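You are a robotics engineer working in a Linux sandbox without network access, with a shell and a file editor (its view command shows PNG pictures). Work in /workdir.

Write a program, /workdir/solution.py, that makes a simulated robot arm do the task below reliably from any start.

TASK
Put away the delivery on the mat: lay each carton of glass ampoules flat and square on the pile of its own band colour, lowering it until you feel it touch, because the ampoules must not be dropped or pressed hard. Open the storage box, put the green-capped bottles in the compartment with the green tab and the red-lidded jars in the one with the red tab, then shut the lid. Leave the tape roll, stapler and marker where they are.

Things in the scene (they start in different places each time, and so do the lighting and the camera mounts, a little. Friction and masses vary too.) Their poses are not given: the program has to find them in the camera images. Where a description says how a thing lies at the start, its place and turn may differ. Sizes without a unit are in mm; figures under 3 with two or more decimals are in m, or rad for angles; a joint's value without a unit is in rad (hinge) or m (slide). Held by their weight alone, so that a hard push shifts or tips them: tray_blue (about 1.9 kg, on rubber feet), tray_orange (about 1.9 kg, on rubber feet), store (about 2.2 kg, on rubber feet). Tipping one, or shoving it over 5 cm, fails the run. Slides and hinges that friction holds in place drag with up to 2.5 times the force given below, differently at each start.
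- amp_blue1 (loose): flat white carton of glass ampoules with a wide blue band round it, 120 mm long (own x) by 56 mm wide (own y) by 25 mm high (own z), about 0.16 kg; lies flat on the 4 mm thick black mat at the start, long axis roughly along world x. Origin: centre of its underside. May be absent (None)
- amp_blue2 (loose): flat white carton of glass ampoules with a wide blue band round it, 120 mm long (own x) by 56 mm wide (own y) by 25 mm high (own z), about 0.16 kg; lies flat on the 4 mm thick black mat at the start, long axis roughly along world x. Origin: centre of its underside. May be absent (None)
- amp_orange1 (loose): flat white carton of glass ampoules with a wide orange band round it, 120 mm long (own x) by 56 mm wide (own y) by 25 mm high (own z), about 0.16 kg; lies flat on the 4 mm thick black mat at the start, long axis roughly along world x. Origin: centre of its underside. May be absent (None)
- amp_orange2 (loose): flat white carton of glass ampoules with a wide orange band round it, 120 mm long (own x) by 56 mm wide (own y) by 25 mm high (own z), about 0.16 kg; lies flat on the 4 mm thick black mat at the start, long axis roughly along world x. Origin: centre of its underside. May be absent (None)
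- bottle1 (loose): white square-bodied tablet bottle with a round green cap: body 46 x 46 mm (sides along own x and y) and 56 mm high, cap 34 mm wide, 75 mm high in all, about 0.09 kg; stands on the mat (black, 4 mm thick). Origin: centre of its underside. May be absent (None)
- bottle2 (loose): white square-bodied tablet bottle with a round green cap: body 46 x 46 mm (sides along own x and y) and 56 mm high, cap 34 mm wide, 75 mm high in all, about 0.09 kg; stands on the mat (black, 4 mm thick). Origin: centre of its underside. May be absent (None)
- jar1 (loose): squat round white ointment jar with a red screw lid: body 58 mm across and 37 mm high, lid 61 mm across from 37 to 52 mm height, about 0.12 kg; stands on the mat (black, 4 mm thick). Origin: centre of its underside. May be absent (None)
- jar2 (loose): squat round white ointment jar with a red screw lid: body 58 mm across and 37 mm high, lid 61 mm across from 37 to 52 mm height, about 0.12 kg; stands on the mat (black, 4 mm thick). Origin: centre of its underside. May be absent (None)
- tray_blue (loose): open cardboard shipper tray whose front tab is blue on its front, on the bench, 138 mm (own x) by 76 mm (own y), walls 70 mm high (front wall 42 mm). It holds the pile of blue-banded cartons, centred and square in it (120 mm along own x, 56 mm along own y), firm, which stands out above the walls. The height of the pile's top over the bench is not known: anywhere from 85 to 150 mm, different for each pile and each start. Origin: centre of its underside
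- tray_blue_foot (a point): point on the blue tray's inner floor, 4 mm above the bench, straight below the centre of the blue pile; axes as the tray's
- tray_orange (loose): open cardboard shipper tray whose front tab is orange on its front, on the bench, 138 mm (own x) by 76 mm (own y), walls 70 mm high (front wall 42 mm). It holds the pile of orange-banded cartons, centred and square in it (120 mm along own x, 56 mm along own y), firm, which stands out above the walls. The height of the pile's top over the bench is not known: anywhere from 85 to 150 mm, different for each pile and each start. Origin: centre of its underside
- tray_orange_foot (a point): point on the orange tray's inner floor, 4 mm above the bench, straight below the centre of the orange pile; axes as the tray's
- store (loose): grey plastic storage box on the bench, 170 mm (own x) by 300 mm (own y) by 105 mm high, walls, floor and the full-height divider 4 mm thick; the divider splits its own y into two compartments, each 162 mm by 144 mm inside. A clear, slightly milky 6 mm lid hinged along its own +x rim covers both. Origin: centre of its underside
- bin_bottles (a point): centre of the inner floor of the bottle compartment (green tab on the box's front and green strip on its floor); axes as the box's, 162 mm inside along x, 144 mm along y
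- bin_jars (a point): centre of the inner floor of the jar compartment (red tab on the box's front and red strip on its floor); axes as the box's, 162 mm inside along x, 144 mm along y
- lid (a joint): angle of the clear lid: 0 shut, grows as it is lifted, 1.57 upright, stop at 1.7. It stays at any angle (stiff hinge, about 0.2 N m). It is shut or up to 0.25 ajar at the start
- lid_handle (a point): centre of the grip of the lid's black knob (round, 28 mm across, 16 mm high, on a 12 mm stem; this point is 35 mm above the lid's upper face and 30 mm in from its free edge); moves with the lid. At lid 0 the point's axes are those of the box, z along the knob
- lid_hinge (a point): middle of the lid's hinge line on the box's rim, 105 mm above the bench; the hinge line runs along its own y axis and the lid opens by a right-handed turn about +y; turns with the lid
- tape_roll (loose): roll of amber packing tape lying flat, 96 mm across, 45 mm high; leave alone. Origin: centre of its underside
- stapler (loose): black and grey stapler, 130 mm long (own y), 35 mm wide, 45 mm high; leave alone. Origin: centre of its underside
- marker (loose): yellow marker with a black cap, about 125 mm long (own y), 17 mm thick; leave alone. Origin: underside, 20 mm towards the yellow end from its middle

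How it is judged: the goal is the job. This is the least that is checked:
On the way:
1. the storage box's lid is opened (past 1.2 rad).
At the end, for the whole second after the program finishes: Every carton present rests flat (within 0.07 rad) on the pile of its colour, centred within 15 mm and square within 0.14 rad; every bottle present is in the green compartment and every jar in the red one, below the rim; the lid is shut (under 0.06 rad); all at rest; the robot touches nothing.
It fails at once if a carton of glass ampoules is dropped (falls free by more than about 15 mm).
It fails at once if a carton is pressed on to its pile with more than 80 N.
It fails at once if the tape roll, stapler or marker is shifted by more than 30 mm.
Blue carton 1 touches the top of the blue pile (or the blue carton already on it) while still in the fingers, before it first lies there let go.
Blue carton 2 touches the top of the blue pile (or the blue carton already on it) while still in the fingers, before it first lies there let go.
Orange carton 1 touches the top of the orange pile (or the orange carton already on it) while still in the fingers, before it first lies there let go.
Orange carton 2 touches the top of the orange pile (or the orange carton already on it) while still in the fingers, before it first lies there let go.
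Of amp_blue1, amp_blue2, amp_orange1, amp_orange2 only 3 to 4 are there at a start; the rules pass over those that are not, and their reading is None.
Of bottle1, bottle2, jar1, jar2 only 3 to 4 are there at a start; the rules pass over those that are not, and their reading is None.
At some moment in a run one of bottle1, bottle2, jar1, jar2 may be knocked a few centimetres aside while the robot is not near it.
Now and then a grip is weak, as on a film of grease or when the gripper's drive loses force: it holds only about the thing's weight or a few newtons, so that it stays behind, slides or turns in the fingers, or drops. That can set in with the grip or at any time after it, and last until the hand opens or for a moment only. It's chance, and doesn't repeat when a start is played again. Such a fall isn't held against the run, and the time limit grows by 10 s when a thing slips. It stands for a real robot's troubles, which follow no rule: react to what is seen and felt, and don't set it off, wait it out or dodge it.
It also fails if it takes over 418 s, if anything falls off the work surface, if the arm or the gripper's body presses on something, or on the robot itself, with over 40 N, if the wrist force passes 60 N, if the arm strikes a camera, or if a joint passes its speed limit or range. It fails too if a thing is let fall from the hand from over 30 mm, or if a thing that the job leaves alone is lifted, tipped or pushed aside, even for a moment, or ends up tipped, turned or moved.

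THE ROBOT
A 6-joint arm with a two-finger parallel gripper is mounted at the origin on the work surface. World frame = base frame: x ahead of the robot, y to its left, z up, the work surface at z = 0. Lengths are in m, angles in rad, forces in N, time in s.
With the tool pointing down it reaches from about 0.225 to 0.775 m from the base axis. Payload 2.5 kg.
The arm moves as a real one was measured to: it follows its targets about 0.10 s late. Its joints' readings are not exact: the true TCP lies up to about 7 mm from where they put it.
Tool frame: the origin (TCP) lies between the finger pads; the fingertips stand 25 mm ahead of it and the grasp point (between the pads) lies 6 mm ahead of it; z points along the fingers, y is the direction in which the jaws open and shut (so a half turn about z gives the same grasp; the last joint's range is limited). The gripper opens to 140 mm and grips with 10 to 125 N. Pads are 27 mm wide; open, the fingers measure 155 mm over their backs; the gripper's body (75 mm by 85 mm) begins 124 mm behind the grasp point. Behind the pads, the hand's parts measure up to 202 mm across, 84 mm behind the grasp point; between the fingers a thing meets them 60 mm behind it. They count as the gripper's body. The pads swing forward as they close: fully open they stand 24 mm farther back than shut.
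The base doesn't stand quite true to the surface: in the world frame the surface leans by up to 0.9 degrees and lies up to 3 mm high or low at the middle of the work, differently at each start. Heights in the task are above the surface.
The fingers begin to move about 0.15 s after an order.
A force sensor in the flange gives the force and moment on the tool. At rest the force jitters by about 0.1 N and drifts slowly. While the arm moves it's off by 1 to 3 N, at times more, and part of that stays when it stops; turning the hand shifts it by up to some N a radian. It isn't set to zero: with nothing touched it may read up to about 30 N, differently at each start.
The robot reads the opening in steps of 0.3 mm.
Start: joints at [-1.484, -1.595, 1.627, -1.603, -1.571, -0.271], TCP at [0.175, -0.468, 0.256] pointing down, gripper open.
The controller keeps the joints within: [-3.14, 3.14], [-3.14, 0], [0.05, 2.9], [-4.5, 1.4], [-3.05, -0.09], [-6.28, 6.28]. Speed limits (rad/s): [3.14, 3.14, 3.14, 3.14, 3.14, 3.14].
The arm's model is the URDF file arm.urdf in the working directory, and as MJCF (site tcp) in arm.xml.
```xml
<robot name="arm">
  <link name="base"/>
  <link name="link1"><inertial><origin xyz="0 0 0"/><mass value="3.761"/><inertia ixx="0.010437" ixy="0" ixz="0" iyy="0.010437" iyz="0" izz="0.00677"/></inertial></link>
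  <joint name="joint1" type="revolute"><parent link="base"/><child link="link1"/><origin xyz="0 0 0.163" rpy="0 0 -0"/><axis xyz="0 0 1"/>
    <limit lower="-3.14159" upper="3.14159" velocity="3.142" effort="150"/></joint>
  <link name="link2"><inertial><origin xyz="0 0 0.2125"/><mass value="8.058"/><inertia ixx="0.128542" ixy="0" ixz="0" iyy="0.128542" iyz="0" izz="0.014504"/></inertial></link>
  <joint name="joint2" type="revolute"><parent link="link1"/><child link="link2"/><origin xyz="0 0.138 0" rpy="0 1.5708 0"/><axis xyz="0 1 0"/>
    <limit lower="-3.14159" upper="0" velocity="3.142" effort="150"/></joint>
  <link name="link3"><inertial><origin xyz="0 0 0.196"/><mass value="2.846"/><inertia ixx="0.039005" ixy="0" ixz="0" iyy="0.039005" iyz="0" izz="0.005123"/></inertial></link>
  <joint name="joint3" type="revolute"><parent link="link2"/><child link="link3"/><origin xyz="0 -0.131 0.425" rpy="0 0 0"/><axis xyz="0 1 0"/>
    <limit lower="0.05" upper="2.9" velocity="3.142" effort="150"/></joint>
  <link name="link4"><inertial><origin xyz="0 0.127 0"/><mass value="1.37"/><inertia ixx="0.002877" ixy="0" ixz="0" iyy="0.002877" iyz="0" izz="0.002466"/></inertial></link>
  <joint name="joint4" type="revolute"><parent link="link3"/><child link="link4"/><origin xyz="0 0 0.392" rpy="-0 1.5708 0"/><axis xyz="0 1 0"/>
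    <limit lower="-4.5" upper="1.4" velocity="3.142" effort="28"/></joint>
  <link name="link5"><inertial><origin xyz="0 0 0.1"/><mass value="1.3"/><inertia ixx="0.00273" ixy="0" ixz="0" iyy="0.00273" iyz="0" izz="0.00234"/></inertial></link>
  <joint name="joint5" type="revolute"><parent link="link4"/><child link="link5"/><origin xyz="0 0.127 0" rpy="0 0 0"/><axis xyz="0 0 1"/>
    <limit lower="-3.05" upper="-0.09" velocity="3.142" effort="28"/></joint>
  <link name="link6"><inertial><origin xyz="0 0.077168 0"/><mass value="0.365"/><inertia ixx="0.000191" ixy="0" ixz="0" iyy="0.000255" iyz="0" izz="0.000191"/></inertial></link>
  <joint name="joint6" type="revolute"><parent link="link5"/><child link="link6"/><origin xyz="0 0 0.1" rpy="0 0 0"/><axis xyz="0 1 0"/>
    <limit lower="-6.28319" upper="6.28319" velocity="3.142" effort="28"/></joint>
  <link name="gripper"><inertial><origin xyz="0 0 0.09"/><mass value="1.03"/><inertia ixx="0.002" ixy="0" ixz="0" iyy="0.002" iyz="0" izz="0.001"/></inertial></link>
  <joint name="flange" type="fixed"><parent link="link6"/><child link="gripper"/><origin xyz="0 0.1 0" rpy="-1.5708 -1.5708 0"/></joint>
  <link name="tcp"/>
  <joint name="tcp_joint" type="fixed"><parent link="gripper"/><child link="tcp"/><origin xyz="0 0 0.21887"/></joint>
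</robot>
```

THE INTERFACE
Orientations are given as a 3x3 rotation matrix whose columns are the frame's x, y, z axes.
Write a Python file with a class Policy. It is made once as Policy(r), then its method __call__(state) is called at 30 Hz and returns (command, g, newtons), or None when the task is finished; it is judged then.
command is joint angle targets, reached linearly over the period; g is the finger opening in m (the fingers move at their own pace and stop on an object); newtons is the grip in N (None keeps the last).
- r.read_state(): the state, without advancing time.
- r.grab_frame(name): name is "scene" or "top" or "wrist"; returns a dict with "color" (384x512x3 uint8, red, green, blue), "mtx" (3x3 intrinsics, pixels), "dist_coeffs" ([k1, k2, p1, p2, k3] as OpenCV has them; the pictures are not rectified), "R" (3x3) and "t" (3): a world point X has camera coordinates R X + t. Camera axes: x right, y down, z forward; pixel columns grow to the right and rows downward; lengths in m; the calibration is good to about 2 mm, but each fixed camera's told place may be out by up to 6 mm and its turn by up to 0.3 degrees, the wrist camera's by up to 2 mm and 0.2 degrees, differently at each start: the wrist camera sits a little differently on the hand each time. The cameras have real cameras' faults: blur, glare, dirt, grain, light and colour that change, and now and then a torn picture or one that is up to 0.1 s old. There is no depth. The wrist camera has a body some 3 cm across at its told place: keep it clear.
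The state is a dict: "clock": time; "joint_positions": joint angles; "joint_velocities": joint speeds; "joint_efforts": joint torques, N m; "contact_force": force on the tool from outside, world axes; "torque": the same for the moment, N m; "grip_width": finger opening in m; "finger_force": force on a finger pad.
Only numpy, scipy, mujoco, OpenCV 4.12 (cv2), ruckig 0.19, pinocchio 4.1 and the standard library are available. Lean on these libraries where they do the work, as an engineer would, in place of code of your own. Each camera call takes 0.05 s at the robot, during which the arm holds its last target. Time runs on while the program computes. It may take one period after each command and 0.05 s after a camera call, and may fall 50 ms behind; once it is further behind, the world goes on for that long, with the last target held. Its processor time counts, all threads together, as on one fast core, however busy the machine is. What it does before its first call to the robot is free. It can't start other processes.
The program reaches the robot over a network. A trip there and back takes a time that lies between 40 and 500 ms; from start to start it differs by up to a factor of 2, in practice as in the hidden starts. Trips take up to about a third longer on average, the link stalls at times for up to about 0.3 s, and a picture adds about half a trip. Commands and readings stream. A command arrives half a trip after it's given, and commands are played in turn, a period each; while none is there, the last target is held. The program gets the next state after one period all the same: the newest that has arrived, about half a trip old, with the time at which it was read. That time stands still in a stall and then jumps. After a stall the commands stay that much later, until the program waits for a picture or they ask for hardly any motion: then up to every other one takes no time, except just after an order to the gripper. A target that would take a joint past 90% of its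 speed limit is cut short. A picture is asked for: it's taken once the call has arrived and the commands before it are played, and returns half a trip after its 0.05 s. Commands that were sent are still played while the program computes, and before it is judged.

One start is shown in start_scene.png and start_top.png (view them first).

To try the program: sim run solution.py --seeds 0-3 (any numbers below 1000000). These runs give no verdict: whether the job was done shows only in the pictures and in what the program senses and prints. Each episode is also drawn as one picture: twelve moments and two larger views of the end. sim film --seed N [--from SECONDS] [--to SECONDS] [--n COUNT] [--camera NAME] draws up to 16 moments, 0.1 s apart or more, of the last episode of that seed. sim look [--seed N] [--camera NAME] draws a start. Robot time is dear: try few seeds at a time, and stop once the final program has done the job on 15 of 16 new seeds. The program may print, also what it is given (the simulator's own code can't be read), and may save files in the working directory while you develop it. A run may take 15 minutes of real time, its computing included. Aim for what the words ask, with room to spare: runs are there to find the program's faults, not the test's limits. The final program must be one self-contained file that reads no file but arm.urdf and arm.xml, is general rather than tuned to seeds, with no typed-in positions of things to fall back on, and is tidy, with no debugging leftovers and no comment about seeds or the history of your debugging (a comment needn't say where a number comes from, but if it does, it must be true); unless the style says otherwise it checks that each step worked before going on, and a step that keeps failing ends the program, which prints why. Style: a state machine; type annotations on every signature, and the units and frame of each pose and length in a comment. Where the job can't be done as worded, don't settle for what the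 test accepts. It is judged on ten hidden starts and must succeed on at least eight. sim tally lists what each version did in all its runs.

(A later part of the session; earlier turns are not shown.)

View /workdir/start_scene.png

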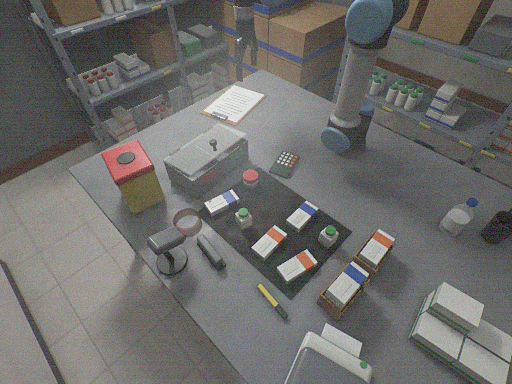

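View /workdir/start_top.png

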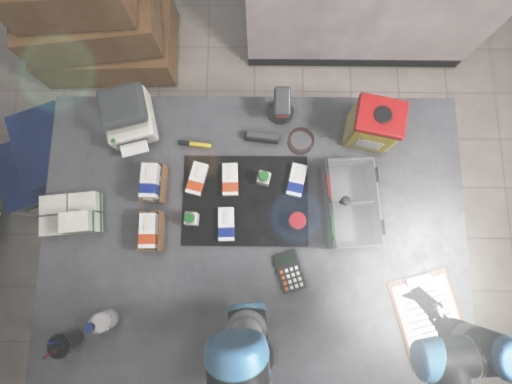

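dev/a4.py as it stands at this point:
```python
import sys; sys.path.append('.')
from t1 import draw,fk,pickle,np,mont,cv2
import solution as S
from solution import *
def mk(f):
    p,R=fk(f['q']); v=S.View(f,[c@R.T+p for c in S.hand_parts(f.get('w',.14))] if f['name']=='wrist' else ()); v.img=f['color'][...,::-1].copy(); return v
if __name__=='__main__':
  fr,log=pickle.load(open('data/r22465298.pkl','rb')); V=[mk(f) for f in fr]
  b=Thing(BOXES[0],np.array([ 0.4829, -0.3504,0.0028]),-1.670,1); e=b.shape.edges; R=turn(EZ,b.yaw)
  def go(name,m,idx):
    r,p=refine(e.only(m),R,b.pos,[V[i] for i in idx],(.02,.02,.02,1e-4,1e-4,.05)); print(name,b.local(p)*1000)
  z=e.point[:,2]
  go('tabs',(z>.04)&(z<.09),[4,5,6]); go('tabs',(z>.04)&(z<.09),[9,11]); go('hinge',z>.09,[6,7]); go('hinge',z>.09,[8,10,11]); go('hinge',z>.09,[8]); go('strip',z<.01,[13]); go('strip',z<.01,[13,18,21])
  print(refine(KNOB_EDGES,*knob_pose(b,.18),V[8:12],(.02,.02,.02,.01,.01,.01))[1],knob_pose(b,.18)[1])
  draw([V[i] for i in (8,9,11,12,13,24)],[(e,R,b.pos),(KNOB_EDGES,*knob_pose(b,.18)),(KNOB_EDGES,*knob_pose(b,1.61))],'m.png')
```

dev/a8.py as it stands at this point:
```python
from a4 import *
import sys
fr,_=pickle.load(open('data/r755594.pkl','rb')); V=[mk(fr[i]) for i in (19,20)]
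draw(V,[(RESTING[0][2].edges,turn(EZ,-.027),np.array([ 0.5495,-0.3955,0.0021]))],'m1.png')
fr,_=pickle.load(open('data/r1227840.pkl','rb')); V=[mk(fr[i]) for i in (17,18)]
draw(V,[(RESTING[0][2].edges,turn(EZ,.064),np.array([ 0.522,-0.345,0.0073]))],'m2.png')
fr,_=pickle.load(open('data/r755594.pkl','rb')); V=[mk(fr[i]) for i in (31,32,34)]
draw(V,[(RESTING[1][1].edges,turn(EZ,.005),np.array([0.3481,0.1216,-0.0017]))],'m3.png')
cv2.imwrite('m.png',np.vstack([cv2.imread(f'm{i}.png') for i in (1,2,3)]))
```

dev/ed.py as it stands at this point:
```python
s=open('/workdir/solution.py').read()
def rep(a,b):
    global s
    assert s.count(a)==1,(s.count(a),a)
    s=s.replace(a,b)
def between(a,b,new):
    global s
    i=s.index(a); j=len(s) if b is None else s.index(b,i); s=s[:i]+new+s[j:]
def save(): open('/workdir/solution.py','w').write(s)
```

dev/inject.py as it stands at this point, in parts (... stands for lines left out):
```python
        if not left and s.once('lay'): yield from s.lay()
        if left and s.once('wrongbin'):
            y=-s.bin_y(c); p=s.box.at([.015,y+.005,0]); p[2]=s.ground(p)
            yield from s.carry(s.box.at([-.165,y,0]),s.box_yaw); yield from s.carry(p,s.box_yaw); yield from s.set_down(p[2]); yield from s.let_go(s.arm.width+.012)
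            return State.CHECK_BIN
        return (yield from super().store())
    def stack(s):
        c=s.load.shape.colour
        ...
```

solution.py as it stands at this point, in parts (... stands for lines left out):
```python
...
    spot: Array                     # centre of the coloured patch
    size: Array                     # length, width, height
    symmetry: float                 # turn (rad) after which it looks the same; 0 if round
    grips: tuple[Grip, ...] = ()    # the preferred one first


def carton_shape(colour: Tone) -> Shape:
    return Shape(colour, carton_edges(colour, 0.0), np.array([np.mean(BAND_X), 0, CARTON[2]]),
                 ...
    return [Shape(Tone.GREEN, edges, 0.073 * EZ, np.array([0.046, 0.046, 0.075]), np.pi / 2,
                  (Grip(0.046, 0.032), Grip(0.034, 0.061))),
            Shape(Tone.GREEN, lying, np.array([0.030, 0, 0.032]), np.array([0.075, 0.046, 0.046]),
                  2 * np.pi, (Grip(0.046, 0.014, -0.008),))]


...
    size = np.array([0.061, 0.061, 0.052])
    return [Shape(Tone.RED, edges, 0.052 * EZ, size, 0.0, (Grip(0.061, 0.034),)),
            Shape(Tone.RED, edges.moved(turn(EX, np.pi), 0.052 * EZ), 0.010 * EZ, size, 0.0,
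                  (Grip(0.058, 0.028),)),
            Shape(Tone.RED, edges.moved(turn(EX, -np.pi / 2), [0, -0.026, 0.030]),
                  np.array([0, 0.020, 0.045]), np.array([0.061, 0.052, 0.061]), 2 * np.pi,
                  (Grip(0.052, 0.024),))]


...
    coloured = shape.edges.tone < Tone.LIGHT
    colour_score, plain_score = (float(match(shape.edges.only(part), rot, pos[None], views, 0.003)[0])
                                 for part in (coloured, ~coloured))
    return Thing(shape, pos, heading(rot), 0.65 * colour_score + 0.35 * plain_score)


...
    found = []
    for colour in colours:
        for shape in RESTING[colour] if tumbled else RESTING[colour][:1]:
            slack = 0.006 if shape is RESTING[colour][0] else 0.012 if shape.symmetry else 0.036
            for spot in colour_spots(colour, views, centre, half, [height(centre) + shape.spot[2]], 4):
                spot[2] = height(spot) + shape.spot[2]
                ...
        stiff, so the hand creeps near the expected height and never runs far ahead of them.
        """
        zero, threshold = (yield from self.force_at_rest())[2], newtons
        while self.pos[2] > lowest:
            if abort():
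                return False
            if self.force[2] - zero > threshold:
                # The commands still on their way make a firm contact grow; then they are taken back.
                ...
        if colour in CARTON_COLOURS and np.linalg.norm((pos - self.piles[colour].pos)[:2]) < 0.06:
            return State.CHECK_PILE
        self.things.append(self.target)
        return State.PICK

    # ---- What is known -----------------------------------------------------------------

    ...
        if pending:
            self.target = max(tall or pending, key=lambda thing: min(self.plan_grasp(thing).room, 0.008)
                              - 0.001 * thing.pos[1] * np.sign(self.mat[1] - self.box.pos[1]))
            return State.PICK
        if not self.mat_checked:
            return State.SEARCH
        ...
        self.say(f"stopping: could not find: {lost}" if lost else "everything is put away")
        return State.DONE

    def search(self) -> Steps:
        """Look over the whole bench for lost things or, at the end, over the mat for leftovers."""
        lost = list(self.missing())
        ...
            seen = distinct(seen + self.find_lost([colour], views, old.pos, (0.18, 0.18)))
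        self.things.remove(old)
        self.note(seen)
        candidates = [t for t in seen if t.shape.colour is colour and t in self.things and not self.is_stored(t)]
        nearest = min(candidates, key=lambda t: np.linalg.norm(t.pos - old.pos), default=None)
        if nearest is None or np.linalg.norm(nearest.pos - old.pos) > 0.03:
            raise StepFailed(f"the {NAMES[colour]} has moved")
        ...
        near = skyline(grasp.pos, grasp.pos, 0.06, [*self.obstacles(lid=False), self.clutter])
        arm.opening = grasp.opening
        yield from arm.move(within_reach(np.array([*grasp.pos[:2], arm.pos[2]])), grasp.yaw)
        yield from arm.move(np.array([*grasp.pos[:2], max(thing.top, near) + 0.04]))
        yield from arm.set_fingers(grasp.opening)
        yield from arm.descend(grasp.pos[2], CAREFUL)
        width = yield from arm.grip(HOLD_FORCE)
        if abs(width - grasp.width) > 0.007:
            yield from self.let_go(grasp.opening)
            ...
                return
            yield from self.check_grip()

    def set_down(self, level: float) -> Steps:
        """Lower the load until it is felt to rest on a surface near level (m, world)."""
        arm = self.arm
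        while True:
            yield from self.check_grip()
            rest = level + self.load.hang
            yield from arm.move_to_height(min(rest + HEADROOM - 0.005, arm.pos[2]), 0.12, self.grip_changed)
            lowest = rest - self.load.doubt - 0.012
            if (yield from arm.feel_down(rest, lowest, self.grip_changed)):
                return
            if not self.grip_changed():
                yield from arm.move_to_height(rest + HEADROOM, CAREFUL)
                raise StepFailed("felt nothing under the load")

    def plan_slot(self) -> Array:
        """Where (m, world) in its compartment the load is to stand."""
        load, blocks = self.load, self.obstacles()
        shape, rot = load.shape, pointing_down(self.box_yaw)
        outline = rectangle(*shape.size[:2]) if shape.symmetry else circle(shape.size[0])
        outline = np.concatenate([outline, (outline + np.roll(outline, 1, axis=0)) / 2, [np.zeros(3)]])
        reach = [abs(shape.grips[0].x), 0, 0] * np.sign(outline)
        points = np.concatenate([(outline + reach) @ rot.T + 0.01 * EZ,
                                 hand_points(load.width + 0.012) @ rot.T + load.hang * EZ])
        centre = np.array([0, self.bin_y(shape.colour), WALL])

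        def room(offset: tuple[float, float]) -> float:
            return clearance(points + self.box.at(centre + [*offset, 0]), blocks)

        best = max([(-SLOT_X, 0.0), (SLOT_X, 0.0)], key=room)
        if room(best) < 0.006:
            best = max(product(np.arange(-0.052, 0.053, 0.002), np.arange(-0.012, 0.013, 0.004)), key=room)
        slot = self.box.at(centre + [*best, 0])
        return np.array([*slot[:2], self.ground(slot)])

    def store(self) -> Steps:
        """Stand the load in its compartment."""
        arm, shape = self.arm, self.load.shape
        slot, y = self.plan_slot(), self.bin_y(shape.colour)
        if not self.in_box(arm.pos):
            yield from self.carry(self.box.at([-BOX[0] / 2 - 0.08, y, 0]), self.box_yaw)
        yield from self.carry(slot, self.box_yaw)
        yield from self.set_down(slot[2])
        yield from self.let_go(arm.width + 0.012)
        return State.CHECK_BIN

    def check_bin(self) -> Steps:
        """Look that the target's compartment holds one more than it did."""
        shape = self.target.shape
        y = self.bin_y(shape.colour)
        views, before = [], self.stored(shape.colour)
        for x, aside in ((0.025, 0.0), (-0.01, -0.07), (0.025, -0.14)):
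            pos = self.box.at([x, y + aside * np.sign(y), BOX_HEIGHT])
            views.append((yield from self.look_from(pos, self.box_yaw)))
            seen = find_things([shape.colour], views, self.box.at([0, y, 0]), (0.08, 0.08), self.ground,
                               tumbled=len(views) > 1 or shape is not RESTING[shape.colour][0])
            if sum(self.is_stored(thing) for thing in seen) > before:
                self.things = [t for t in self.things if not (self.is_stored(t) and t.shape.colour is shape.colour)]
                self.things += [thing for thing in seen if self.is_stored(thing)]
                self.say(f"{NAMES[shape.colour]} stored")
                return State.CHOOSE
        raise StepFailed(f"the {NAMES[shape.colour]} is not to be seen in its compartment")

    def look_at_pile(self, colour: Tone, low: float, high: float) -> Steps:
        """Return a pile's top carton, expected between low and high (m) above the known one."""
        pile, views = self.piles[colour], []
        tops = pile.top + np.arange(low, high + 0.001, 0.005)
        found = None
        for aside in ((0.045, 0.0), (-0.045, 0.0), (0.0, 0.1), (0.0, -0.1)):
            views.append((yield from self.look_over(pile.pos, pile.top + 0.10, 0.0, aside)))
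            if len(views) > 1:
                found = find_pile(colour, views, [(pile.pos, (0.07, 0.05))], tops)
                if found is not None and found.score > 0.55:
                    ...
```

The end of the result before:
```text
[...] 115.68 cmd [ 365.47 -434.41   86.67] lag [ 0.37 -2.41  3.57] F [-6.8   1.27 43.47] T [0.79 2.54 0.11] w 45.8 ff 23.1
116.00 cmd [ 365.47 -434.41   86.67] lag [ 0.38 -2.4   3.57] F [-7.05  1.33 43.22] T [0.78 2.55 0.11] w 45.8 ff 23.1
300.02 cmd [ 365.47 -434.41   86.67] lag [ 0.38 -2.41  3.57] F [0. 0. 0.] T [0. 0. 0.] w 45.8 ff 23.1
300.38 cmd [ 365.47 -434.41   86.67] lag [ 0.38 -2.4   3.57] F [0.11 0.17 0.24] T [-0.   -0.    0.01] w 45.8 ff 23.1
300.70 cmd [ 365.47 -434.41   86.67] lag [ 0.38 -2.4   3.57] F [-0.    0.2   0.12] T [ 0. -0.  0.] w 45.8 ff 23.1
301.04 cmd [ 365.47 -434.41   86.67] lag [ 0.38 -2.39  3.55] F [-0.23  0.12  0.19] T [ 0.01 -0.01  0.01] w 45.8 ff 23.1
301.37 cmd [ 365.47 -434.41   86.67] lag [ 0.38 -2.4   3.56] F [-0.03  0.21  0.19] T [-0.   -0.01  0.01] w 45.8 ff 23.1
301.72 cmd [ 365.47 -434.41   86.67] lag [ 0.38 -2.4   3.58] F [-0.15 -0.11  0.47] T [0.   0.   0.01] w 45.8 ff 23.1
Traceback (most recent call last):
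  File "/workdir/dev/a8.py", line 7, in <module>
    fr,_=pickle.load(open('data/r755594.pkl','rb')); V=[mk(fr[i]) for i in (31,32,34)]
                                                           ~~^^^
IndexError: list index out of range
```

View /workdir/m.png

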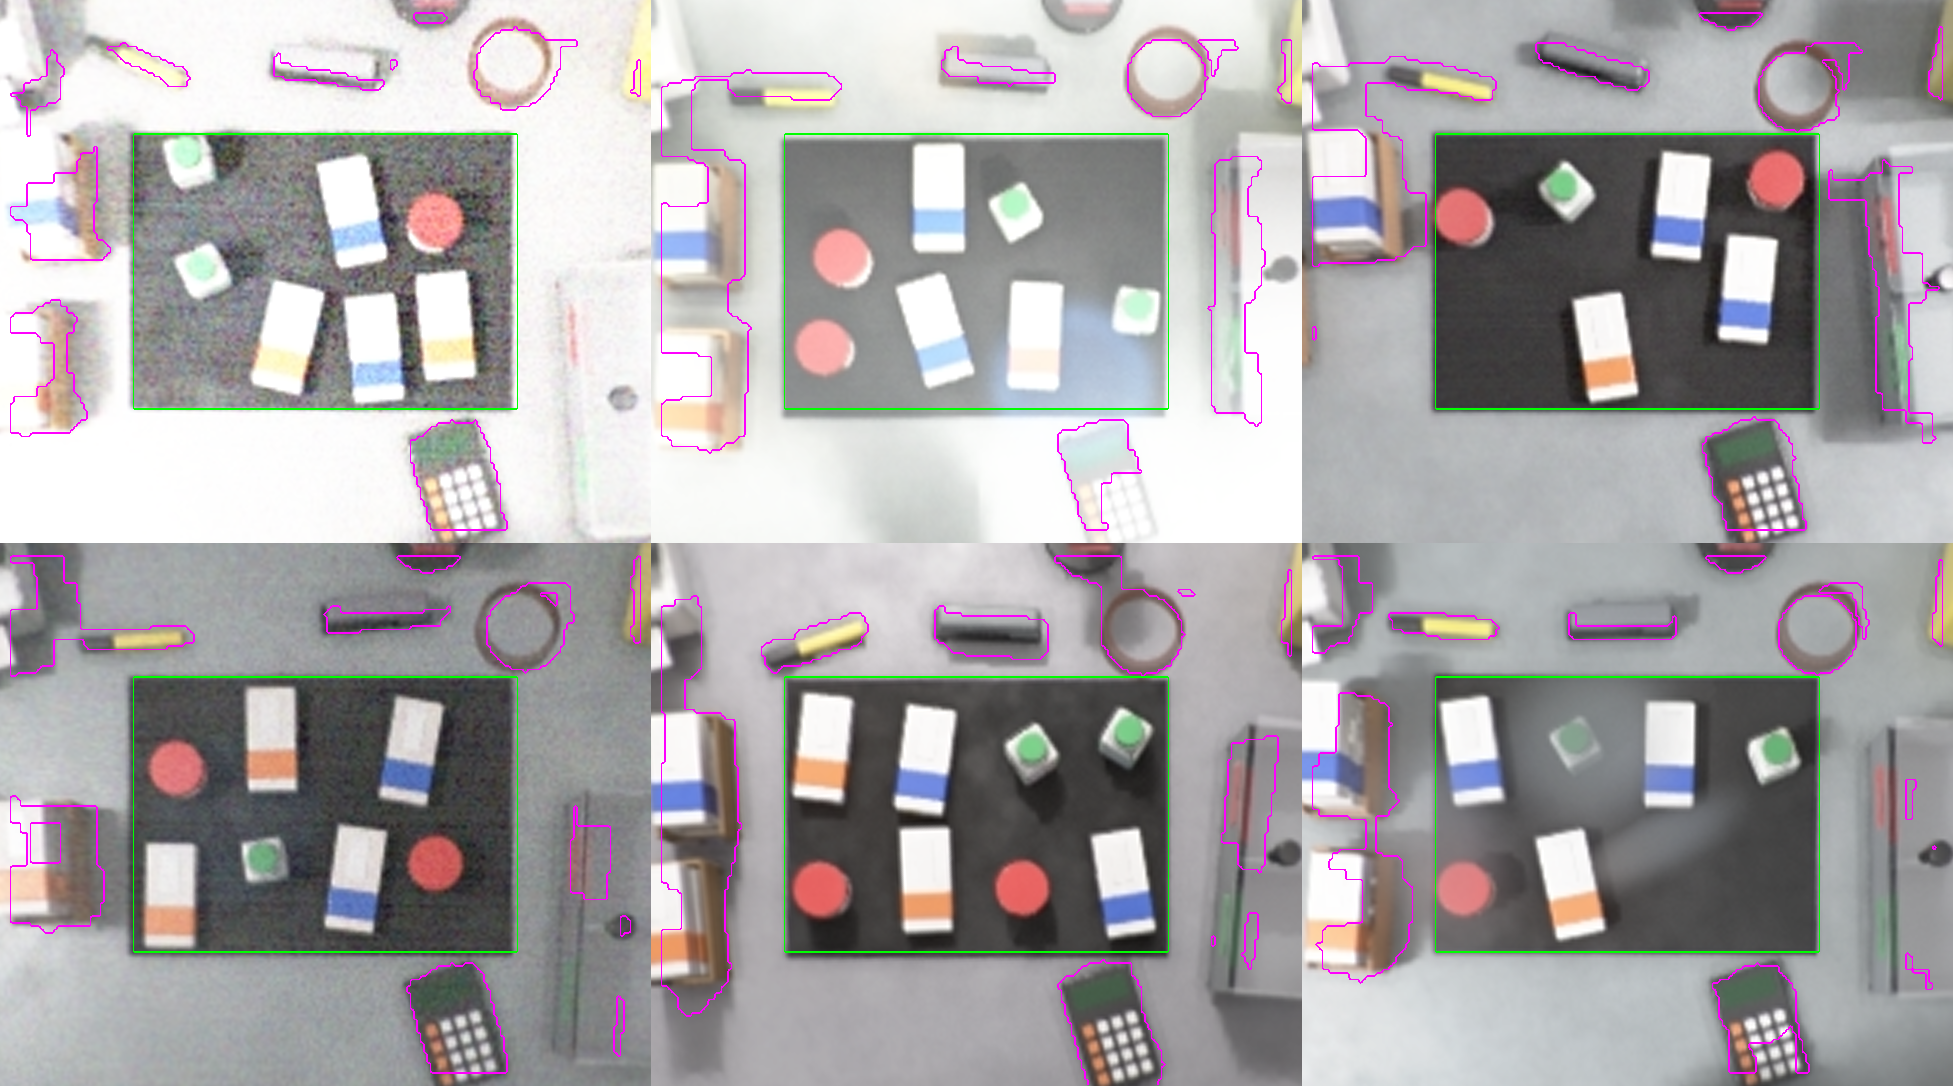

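```bash
cd /workdir; cat > dev/a8.py <<'E'
from a4 import *
def parts(sh,p,y,V):
    c=sh.edges.tone<4
    return [float(match(sh.edges.only(m),turn(EZ,y),np.array(p)[None],V,.003)[0]) for m in (c,~c)]
fr,_=pickle.load(open('data/r755594.pkl','rb')); V=[mk(fr[i]) for i in (19,20)]
print(parts(RESTING[0][2],[ 0.5495,-0.3955,0.0021],-.027,V))
draw(V,[(RESTING[0][2].edges,turn(EZ,-.027),np.array([ 0.5495,-0.3955,0.0021]))],'m1.png')
fr,_=pickle.load(open('data/r1227840.pkl','rb')); V=[mk(fr[i]) for i in (17,18)]
print(parts(RESTING[0][2],[ 0.522,-0.345,0.0073],.064,V))
draw(V,[(RESTING[0][2].edges,turn(EZ,.064),np.array([ 0.522,-0.345,0.0073]))],'m2.png')
cv2.imwrite('m.png',np.vstack([cv2.imread(f'm{i}.png') for i in (1,2)]))
E
python dev/a8.py
```

View /workdir/m.png

```text
[0.6863102502945613, 0.23748508434689247]
[0.7082695869198591, 0.02690162119748137]
```

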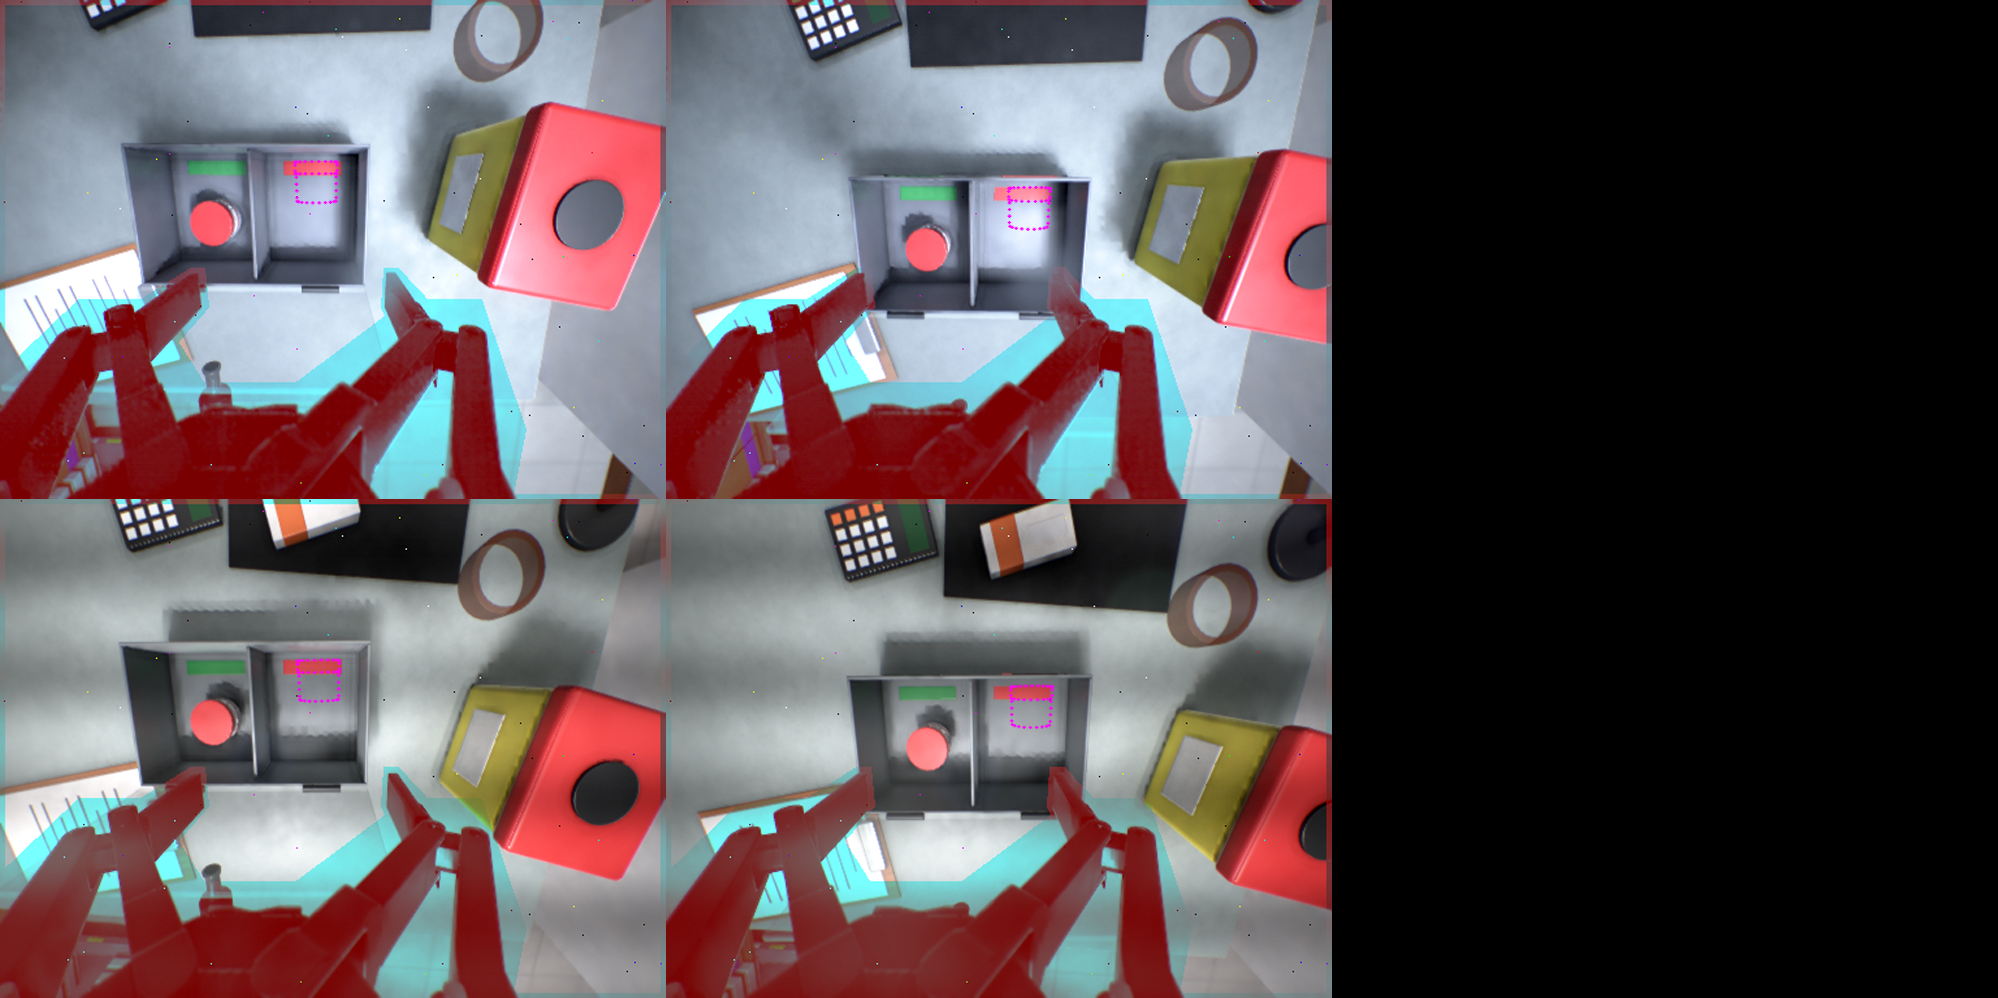

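```bash
cd /workdir; cat > dev/e9.py <<'E'
from ed import *
rep("    grips: tuple[Grip, ...] = ()    # the preferred one first\n","    grips: tuple[Grip, ...] = ()    # the preferred one first\n    tumbled: bool = False           # not the way it was delivered\n")
rep("(Grip(0.046, 0.014, -0.008),))]","(Grip(0.046, 0.014, -0.008),), tumbled=True)]")
rep("(Grip(0.058, 0.028),)),","(Grip(0.058, 0.028),), tumbled=True),")
rep("(Grip(0.052, 0.024),))]","(Grip(0.052, 0.024),), tumbled=True)]")
rep("""    return Thing(shape, pos, heading(rot), 0.65 * colour_score + 0.35 * plain_score)""",
"""    if shape.tumbled:       # a stripe of colour alone is no proof: the white body must show too
        return Thing(shape, pos, heading(rot), float(np.sqrt(colour_score * plain_score)) - 0.05)
    return Thing(shape, pos, heading(rot), 0.65 * colour_score + 0.35 * plain_score)""")
rep("slack = 0.006 if shape is RESTING[colour][0] else 0.012 if shape.symmetry else 0.036","slack = 0.006 if not shape.tumbled else 0.012 if shape.symmetry else 0.036")
rep("""        while self.pos[2] > lowest:
            if abort():
""","""        deadline = self.state["clock"] + 3 * (self.pos[2] - lowest) / CREEP
        while self.pos[2] > lowest:
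            if abort() or self.state["clock"] > deadline:
""")
between("    def set_down(","    def store(",'''    def set_down(self, level: float) -> Steps:
        """Lower the load until it is felt to rest on a surface near level (m, world)."""
        arm = self.arm
        top, zero = arm.pos[2], (yield from arm.force_at_rest())

        def bumped() -> bool:
            return np.linalg.norm(arm.force - zero) > BUMP_FORCE

        while True:
            yield from self.check_grip()
            rest = level + self.load.hang
            yield from arm.move_to_height(min(rest + HEADROOM - 0.005, arm.pos[2]), CAREFUL,
                                          lambda: bumped() or self.grip_changed())
            if not bumped():
                yield from arm.settle()
            if bumped():
                yield from arm.move_to_height(top, CAREFUL)
                raise StepFailed("the load met something on its way down")
            if (yield from arm.feel_down(rest, rest - self.load.doubt - 0.012, self.grip_changed)):
                return
            if not self.grip_changed():
                yield from arm.move_to_height(top, CAREFUL)
                raise StepFailed("felt nothing under the load")

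    def plan_slot(self, load: Load) -> tuple[Array, float]:
        """Where (m, world) in its compartment a load is to stand, and its clearance (m) there.

        The ends of the compartment are preferred, which leaves room for a second one.
        """
        shape, rot = load.shape, pointing_down(self.box_yaw)
        size = shape.size + 2 * abs(shape.grips[0].x) * EX
        outline = rectangle(*size[:2]) if shape.symmetry else circle(size[0])
        outline = np.concatenate([outline, (outline + np.roll(outline, 1, axis=0)) / 2, [np.zeros(3)]])
        points = np.concatenate([outline @ rot.T + 0.01 * EZ,
                                 hand_points(load.width + 0.012) @ rot.T + load.hang * EZ])
        blocks = [block for block in self.obstacles() if self.in_box(block.centre) or block.centre[2] > BOX[2] - 0.02]
        options = []
        for x, y in product(np.arange(-0.053, 0.054, 0.003), (-0.012, -0.006, 0.0, 0.006, 0.012)):
            slot = self.box.at([x, self.bin_y(shape.colour) + y, WALL])
            room = clearance(points + slot, blocks)
            options.append((min(room, 0.008) + 0.1 * min(room, 0.02) + 0.05 * min(abs(x), SLOT_X) - 0.02 * abs(y),
                            slot, room))
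        _, slot, room = max(options, key=lambda option: option[0])
        return np.array([*slot[:2], self.ground(slot)]), room

''')
rep("        slot, y = self.plan_slot(), self.bin_y(shape.colour)\n","        slot, y = self.plan_slot(self.load)[0], self.bin_y(shape.colour)\n")
rep("""        yield from self.let_go(arm.width + 0.012)
        return State.CHECK_BIN""","""        yield from self.let_go(arm.width + 0.012)
        self.target = Thing(shape, slot, self.box_yaw, 1.0)
        return State.CHECK_BIN""")
between("    def check_bin(","    def look_at_pile",'''    def check_bin(self) -> Steps:
        """Look that the box holds one more of the target's kind, and in which compartment."""
        shape = self.target.shape
        colour, y = shape.colour, self.bin_y(shape.colour)
        known = [thing for thing in self.things if thing.shape.colour is colour and self.in_box(thing.pos)]
        views, set_down = [], self.target.score > 0
        for x, aside in ((0.025, 0.0), (-0.01, -0.07), (0.025, -0.14)):
            pos = self.box.at([x, y + aside * np.sign(y), BOX_HEIGHT])
            views.append((yield from self.look_from(pos, self.box_yaw)))
            seen = find_things([colour], views, self.box.pos, (0.16, 0.16), self.ground,
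                               tumbled=len(views) > 1 or shape.tumbled)
            seen = [thing for thing in seen if self.in_box(thing.pos)]
            if len(seen) > len(known):
                self.things = [thing for thing in self.things if thing not in known] + seen
                if not all(self.is_stored(thing) for thing in seen):
                    raise StepFailed(f"a {NAMES[colour]} is in the wrong compartment")
                self.say(f"{NAMES[colour]} stored")
                return State.CHOOSE
        if not set_down:
            raise StepFailed(f"the {NAMES[colour]} is not to be seen in the box")
        self.things.append(self.target)
        self.say(f"{NAMES[colour]} stored by feel; the pictures do not show it")
        return State.CHOOSE

''')
rep("""            return State.PICK
        if not self.mat_checked""","""            self.target = self.in_the_way(self.target) or self.target
            return State.PICK
        if not self.mat_checked""")
rep("    def search(self)",'''    def in_the_way(self, thing: Thing) -> Thing | None:
        """A stored thing that has come to lie so that this one has no room beside it."""
        shape, grip = thing.shape, thing.shape.grips[0]
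        others = [other for other in self.things if other.shape.colour is shape.colour and self.is_stored(other)]
        if others and self.plan_slot(Load(shape, grip.width, grip.tips + tips_ahead(grip.width)))[1] < 0.002:
            return others[0]
        return None

    def search(self)''')
rep("""if t.shape.colour is colour and t in self.things and not self.is_stored(t)]""","""if t.shape.colour is colour and t in self.things
                      and self.is_stored(t) == self.is_stored(old)]""")
rep("""        yield from arm.move(np.array([*grasp.pos[:2], max(thing.top, near) + 0.04]))
        yield from arm.set_fingers(grasp.opening)
""","""        yield from arm.set_fingers(grasp.opening)
        yield from arm.move(np.array([*grasp.pos[:2], max(thing.top, near) + 0.04]))
""")
save()
E
cd dev; python e9.py; cd ..; sed -i 's/def plan_slot(s): r=super().plan_slot(); s.note_(f.slot {s.box.local(r)}.); return r/def plan_slot(s,l): t0=time.process_time(); r=super().plan_slot(l); s.note_(f"slot {s.box.local(r[0])} {r[1]:.4f} cpu{time.process_time()-t0:.2f}"); return r/; s/s.n%1500==0/s.n%600==0/' dev/hook.py; python - <<'E'
s=open('dev/inject.py').read()
s=s.replace("        return (yield from super().store())","""        if any(t.shape.colour is c for t in left) and not s.stored(c) and s.once('middle'):
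            y=s.bin_y(c); p=s.box.at([.003,y-.012,0]); p[2]=s.ground(p)
            if not s.in_box(s.arm.pos): yield from s.carry(s.box.at([-.165,y,0]),s.box_yaw)
            yield from s.carry(p,s.box_yaw); yield from s.set_down(p[2]); yield from s.let_go(s.arm.width+.012)
            s.target=replace(s.target,score=0.); return State.CHECK_BIN
        return (yield from super().store())""").replace("s.arm.width+.012)\n            return State.CHECK_BIN","s.arm.width+.012)\n            s.target=replace(s.target,score=0.); return State.CHECK_BIN").replace("y-.012","y-.005")
open('dev/inject.py','w').write(s)
E
mv data/r* old/; cat solution.py dev/hook.py dev/inject.py > inj.py; sim run inj.py --seeds 15,16; for f in data/r*.txt; do echo; grep -A16 INJECT $f; done
```

```text
seed 15: ran (353.53 s, 6.88 s of it while the program computed)
  peaks (forces smoothed over 0.04 s; joint_speed as a share of its limit): {'wrist_N': 31.19, 'joint_speed': 0.62}
  printed:
    id 755594
      13.8 s  on the mat: 2 blue carton, 1 orange carton, 2 jar, 1 bottle
      38.0 s  lid open at 1.62 rad
      44.5 s  PICK failed: the jar has moved
      52.9 s  INJECT wrongbin
      68.4 s  CHECK_BIN failed: a jar is in the wrong compartment
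      78.5 s  INJECT middle
      92.7 s  jar stored
     116.3 s  jar stored
     143.3 s  jar stored
     153.7 s  INJECT lay
     195.2 s  STORE failed: the load met something on its way down
     198.6 s  STORE failed: the load met something on its way down
     202.6 s  STORE failed: the load met something on its way down
     216.4 s  bottle stored
     238.0 s  lid shut
     256.4 s  INJECT crooked
     272.2 s  CHECK_PILE failed: the orange carton lies 14 mm off and 0.15 rad askew
     298.0 s  blue carton stacked, 0.9 mm off and 0.000 rad askew
     323.5 s  blue carton stacked, 0.7 mm off and 0.000 rad askew
     345.0 s  orange carton stacked, 0.6 mm off and 0.000 rad askew
     351.8 s  everything is put away
seed 16: ran (378.1 s, 9.6 s of it while the program computed)
  peaks (forces smoothed over 0.04 s; joint_speed as a share of its limit): {'wrist_N': 25.06, 'joint_speed': 0.69}
  printed:
    id 1227840
      13.5 s  on the mat: 1 blue carton, 2 orange carton, 2 jar, 2 bottle
      38.4 s  lid open at 1.62 rad
      49.9 s  INJECT wrongbin
      65.2 s  CHECK_BIN failed: a jar is in the wrong compartment
      75.2 s  INJECT middle
      88.8 s  jar stored
     113.6 s  bottle stored
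     139.4 s  bottle stored
     162.3 s  jar stored
     172.1 s  INJECT lay
     205.0 s  PICK failed: the jar has moved
     235.8 s  jar stored
     257.7 s  lid shut
     276.3 s  INJECT crooked
     293.6 s  CHECK_PILE failed: the orange carton lies 14 mm off and 0.16 rad askew
     319.3 s  blue carton stacked, 1.3 mm off and 0.001 rad askew
     339.6 s  orange carton stacked, 1.5 mm off and 0.003 rad askew
     343.0 s  PICK failed: the orange carton has left its pile
     376.4 s  stopping: could not find: orange carton
seed 15 drawn, picture: /workdir/pics/film_20_15.png
seed 16 drawn, picture: /workdir/pics/film_20_16.png
2 run

  49.9 == INJECT wrongbin
  62.4      feel True above expected 0.5 peak 13.8 end [-0.8362  2.4412 13.7734]
  65.2      find_things #18 cpu0.02 RED[0] [ 0.3675 -0.4093  0.0073] 0.000 s0.66
  65.2 == CHECK_BIN failed: a jar is in the wrong compartment
  69.5      find_things #20 cpu0.06 RED[0] [ 0.369  -0.4122  0.0087] -0.000 s0.60
  75.2      picked Grasp(pos=array([ 0.369 , -0.4122,  0.0644]), yaw=1.570796305391783, opening=0.079, width=0.061, room=0.00881230624015844) w 0.060279
  75.2 == INJECT middle
  86.2      feel True above expected 0.3 peak 14.4 end [-2.8326  2.1816 14.3618]
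  88.8      find_things #21 cpu0.01 RED[0] [ 0.507  -0.3921  0.0075] -0.000 s0.63
  88.8 == jar stored
  92.9      find_things #23 cpu0.15 ORANGE[0] [0.6417 0.0676 0.0088] 0.029 s0.79 | RED[0] [0.463  0.1804 0.0069] 0.000 s0.79 | GREEN[0] [0.4612 0.0648 0.0059] 1.391 s0.77 | GREEN[0] [0.5731 0.1769 0.0045] 1.417 s0.67 | BLUE[0] [ 0.6202 -0.0297  0.0045] -0.006 s0.49
  98.4      picked Grasp(pos=array([0.4612, 0.0648, 0.0613]), yaw=1.3910160375945146, opening=0.07, width=0.046, room=0.012) w 0.045563
  98.4      slot [-0.041  -0.074   0.0043] 0.0122 cpu0.06
 110.9      feel True above expected 0.6 peak 13.6 end [-0.8883  2.3024 13.5019]
 113.6      find_things #24 cpu0.01 GREEN[0] [ 0.3624 -0.3549  0.0071] 0.046 s0.77
 113.6 == bottle stored
 114.1      slot [ 0.034  -0.074   0.0039] 0.0120 cpu0.06
 118.1      find_things #26 cpu0.09 GREEN[0] [0.5678 0.178  0.0063] -0.166 s0.77 | RED[0] [0.4591 0.1822 0.0054] 0.000 s0.76 | ORANGE[0] [0.6383 0.0683 0.0061] 0.027 s0.58
 123.5      picked Grasp(pos=array([0.5678, 0.178 , 0.0617]), yaw=1.4045267266175219, opening=0.07, width=0.046, room=0.012) w 0.045846
 123.5      slot [ 0.034  -0.074   0.0039] 0.0121 cpu0.06
 136.2      feel True above expected 2.5 peak 11.9 end [ 0.1638 -1.3433  0.8188]
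 139.4      find_things #27 cpu0.02 GREEN[0] [ 0.3625 -0.355   0.0071] 1.616 s0.79 | GREEN[0] [ 0.3654 -0.4326  0.007 ] 0.091 s0.68
 139.4 == bottle stored
--
 172.1 == INJECT lay
 192.3      feel True above expected 36.3 peak 24.3 end [ 4.6651  0.6046 24.2995]
 201.2      find_things #34 cpu0.01 
 205.0      find_things #36 cpu0.14 RED[2] [ 0.286   0.1194 -0.0005] -1.558 s0.62
 205.0      find_things #36 cpu0.14 RED[2] [0.2892 0.1201 0.0148] -1.566 s0.50
 205.0 == PICK failed: the jar has moved
 205.8      slot [0.037  0.074  0.0037] 0.0090 cpu0.06
 209.9      find_things #38 cpu0.01 
 214.5      find_things #40 cpu0.14 RED[2] [0.2901 0.1165 0.0036] -1.556 s0.63
 214.5      find_things #40 cpu0.14 RED[2] [0.2903 0.1155 0.019 ] -1.565 s0.54
 221.3      picked Grasp(pos=array([0.2901, 0.1165, 0.0504]), yaw=1.586075387414482, opening=0.076, width=0.052, room=0.012) w 0.052638
 221.3      slot [0.037  0.074  0.0037] 0.0087 cpu0.06
 232.6      feel True above expected 6.8 peak 16.3 end [-4.0438  2.5385 16.34  ]
 235.8      find_things #41 cpu0.07 RED[2] [ 0.5116 -0.4262  0.0073] -1.542 s0.66 | RED[0] [ 0.5109 -0.3472  0.008 ] -0.000 s0.48
 235.8 == jar stored
 239.5      find_knob #43 cpu0.03 (1.617263526102958, array([ 0.4458, -0.526 ,  0.2495]))
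 253.1      feel True above expected -2.9 peak 17.0 end [ 2.3158 11.3997 16.9013]
--
 276.3 == INJECT crooked
 289.4      feel True above expected -1.1 peak 12.7 end [-3.5481 -1.7305 12.6868]
 293.6      find_pile #53 cpu0.10 ORANGE[] [0.5309 0.4644 0.1546] 0.115 s0.78
 293.6 == CHECK_PILE failed: the orange carton lies 14 mm off and 0.16 rad askew
 298.0      find_things #55 cpu0.08 BLUE[0] [ 0.6144 -0.021   0.01  ] -0.005 s0.86 | ORANGE[0] [0.6391 0.0727 0.0107] 0.027 s0.86
 303.0      picked Grasp(pos=array([ 0.6144, -0.021 ,  0.0394]), yaw=-0.0048461332877862695, opening=np.float64(0.08), width=np.float64(0.056), room=0.012) w 0.055467999999999996
 315.2      feel True above expected -1.2 peak 13.0 end [-3.6955 -2.2146 12.967 ]
 319.3      find_pile #57 cpu0.06 BLUE[] [0.3629 0.3389 0.0937] 0.019 s0.80
 319.3 == blue carton stacked, 1.3 mm off and 0.001 rad askew
 323.4      find_things #59 cpu0.06 ORANGE[0] [0.6368 0.0737 0.0095] 0.030 s0.82
 328.4      picked Grasp(pos=array([0.6368, 0.0737, 0.0388]), yaw=0.03037634012231205, opening=np.float64(0.08), width=np.float64(0.056), room=0.012) w 0.055467999999999996
 335.7      feel True above expected 23.1 peak 14.7 end [-4.2966 -1.6839 14.6916]
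 339.6      find_pile #61 cpu0.04 ORANGE[] [0.5167 0.4589 0.1777] -0.044 s0.79
 339.6 == orange carton stacked, 1.5 mm off and 0.003 rad askew
 343.0      find_pile #63 cpu0.06 ORANGE[] [0.5168 0.4589 0.1771] -0.045 s0.79
 343.0 == PICK failed: the orange carton has left its pile
 356.2      find_things #70 cpu0.35 

  52.9 == INJECT wrongbin
  65.6      feel True above expected 0.9 peak 13.2 end [-1.8985  2.2042 12.586 ]
  68.4      find_things #20 cpu0.01 RED[0] [ 0.3933 -0.4463 -0.0013] -0.000 s0.68
  68.4 == CHECK_BIN failed: a jar is in the wrong compartment
  72.8      find_things #22 cpu0.07 RED[0] [ 0.3948 -0.4499 -0.0001] 0.000 s0.58
  78.5      picked Grasp(pos=array([ 0.3948, -0.4499,  0.0556]), yaw=1.5707963390263693, opening=0.079, width=0.061, room=0.007747531241531436) w 0.059996
  78.5 == INJECT middle
  90.0      feel True above expected -1.2 peak 13.2 end [-2.3315  2.1538 13.2289]
  92.7      find_things #23 cpu0.01 RED[0] [ 0.5328 -0.4403  0.0013] 0.000 s0.60
  92.7 == jar stored
  93.2      slot [-0.053   0.086   0.0058] -0.0032 cpu0.06
  97.0      find_things #25 cpu0.05 RED[0] [ 0.5325 -0.4394  0.0011] 0.000 s0.56
 102.5      picked Grasp(pos=array([ 0.5325, -0.4394,  0.0568]), yaw=0.785398168058959, opening=0.08499999999999999, width=0.061, room=0.010086417121760005) w 0.060279
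 102.5      slot [-0.041   0.074   0.0055] 0.0066 cpu0.05
 113.6      feel True above expected 0.2 peak 12.4 end [-1.2549  1.6143  9.2735]
 116.3      find_things #26 cpu0.01 RED[0] [ 0.5401 -0.3969  0.0016] 0.000 s0.47
 116.3 == jar stored
 116.8      slot [0.04  0.074 0.005] 0.0068 cpu0.05
 120.6      find_things #28 cpu0.14 ORANGE[0] [0.4632 0.0971 0.0045] 0.174 s0.80 | RED[0] [ 0.426  -0.0067  0.0039] 0.000 s0.67
 125.8      picked Grasp(pos=array([ 0.426 , -0.0067,  0.0596]), yaw=0.7853983537017872, opening=0.08499999999999999, width=0.061, room=0.012) w 0.059996
 125.8      slot [0.037 0.074 0.005] 0.0097 cpu0.05
 140.2      feel True above expected -2.8 peak 11.5 end [0.215  0.1331 2.195 ]
 143.3      find_things #29 cpu0.01 RED[0] [ 0.5362 -0.476   0.0011] 0.000 s0.64 | RED[0] [ 0.5402 -0.397   0.0017] 0.000 s0.47
--
 153.7 == INJECT lay
 168.9      feel True above expected 51.6 peak 17.3 end [ 3.4963  0.001  17.2874]
 177.6      find_things #33 cpu0.07 ORANGE[0] [0.4629 0.098  0.0068] 0.178 s0.76
 181.7      find_things #35 cpu0.15 GREEN[1] [ 0.338   0.1215 -0.0018] 0.013 s0.63
 181.7      find_things #35 cpu0.15 GREEN[1] [0.34   0.1207 0.0214] 0.002 s0.49
 187.9      picked Grasp(pos=array([0.33  , 0.1214, 0.0355]), yaw=0.012562324718672357, opening=0.07, width=0.046, room=0.012) w 0.045563
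 187.9      slot [-0.05   -0.074   0.0031] 0.0105 cpu0.05
 195.2 == STORE failed: the load met something on its way down
 195.2      slot [-0.05   -0.074   0.0031] 0.0105 cpu0.05
 198.6 == STORE failed: the load met something on its way down
 198.6      slot [-0.05   -0.074   0.0031] 0.0105 cpu0.05
 202.6 == STORE failed: the load met something on its way down
 202.6      slot [-0.05   -0.074   0.0031] 0.0105 cpu0.05
 213.7      feel True above expected -3.2 peak 15.4 end [-3.5295  4.9789 15.4201]
 216.4      find_things #36 cpu0.05 GREEN[0] [ 0.3914 -0.4017 -0.0018] 1.531 s0.79
 216.4 == bottle stored
 220.2      find_knob #38 cpu0.02 (1.6033986295656462, array([ 0.4585, -0.5657,  0.2384]))
--
 256.4 == INJECT crooked
 268.1      feel True above expected -0.6 peak 15.5 end [-3.931  -1.9157 15.5267]
 272.2      find_pile #48 cpu0.04 ORANGE[] [0.3088 0.3372 0.1477] 0.119 s0.72
 272.2 == CHECK_PILE failed: the orange carton lies 14 mm off and 0.15 rad askew
 276.5      find_things #50 cpu0.18 BLUE[0] [0.6363 0.2176 0.0098] -0.075 s0.81 | BLUE[0] [0.6286 0.1163 0.0083] -0.352 s0.81
 281.8      picked Grasp(pos=array([0.6286, 0.1163, 0.0376]), yaw=-0.3520015176167983, opening=np.float64(0.08), width=np.float64(0.056), room=0.012) w 0.055467999999999996
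 293.9      feel True above expected -1.3 peak 12.3 end [-3.9123 -1.3538 12.3136]
 298.0      find_pile #52 cpu0.07 BLUE[] [0.598  0.3975 0.144 ] 0.019 s0.79
 298.0 == blue carton stacked, 0.9 mm off and 0.000 rad askew
 302.2      find_things #54 cpu0.15 BLUE[0] [0.6338 0.2175 0.0096] -0.075 s0.84
 307.4      picked Grasp(pos=array([0.6338, 0.2175, 0.039 ]), yaw=-0.07519955647238108, opening=np.float64(0.08), width=np.float64(0.056), room=0.012) w 0.055467999999999996
 319.5      feel True above expected -1.6 peak 12.6 end [-3.2051 -1.3606 12.5641]
 323.5      find_pile #56 cpu0.06 BLUE[] [0.598  0.3974 0.1682] 0.018 s0.77
 323.5 == blue carton stacked, 0.7 mm off and 0.000 rad askew
 327.2      find_pile #58 cpu0.04 ORANGE[] [0.3088 0.3371 0.1474] 0.120 s0.72
 332.4      picked Grasp(pos=array([0.3088, 0.3371, 0.1767]), yaw=0.11962459905528, opening=np.float64(0.08), width=np.float64(0.056), room=0.012) w 0.055467999999999996
 341.0      feel True above expected 0.6 peak 17.5 end [-5.93   -2.6524 17.5096]
```

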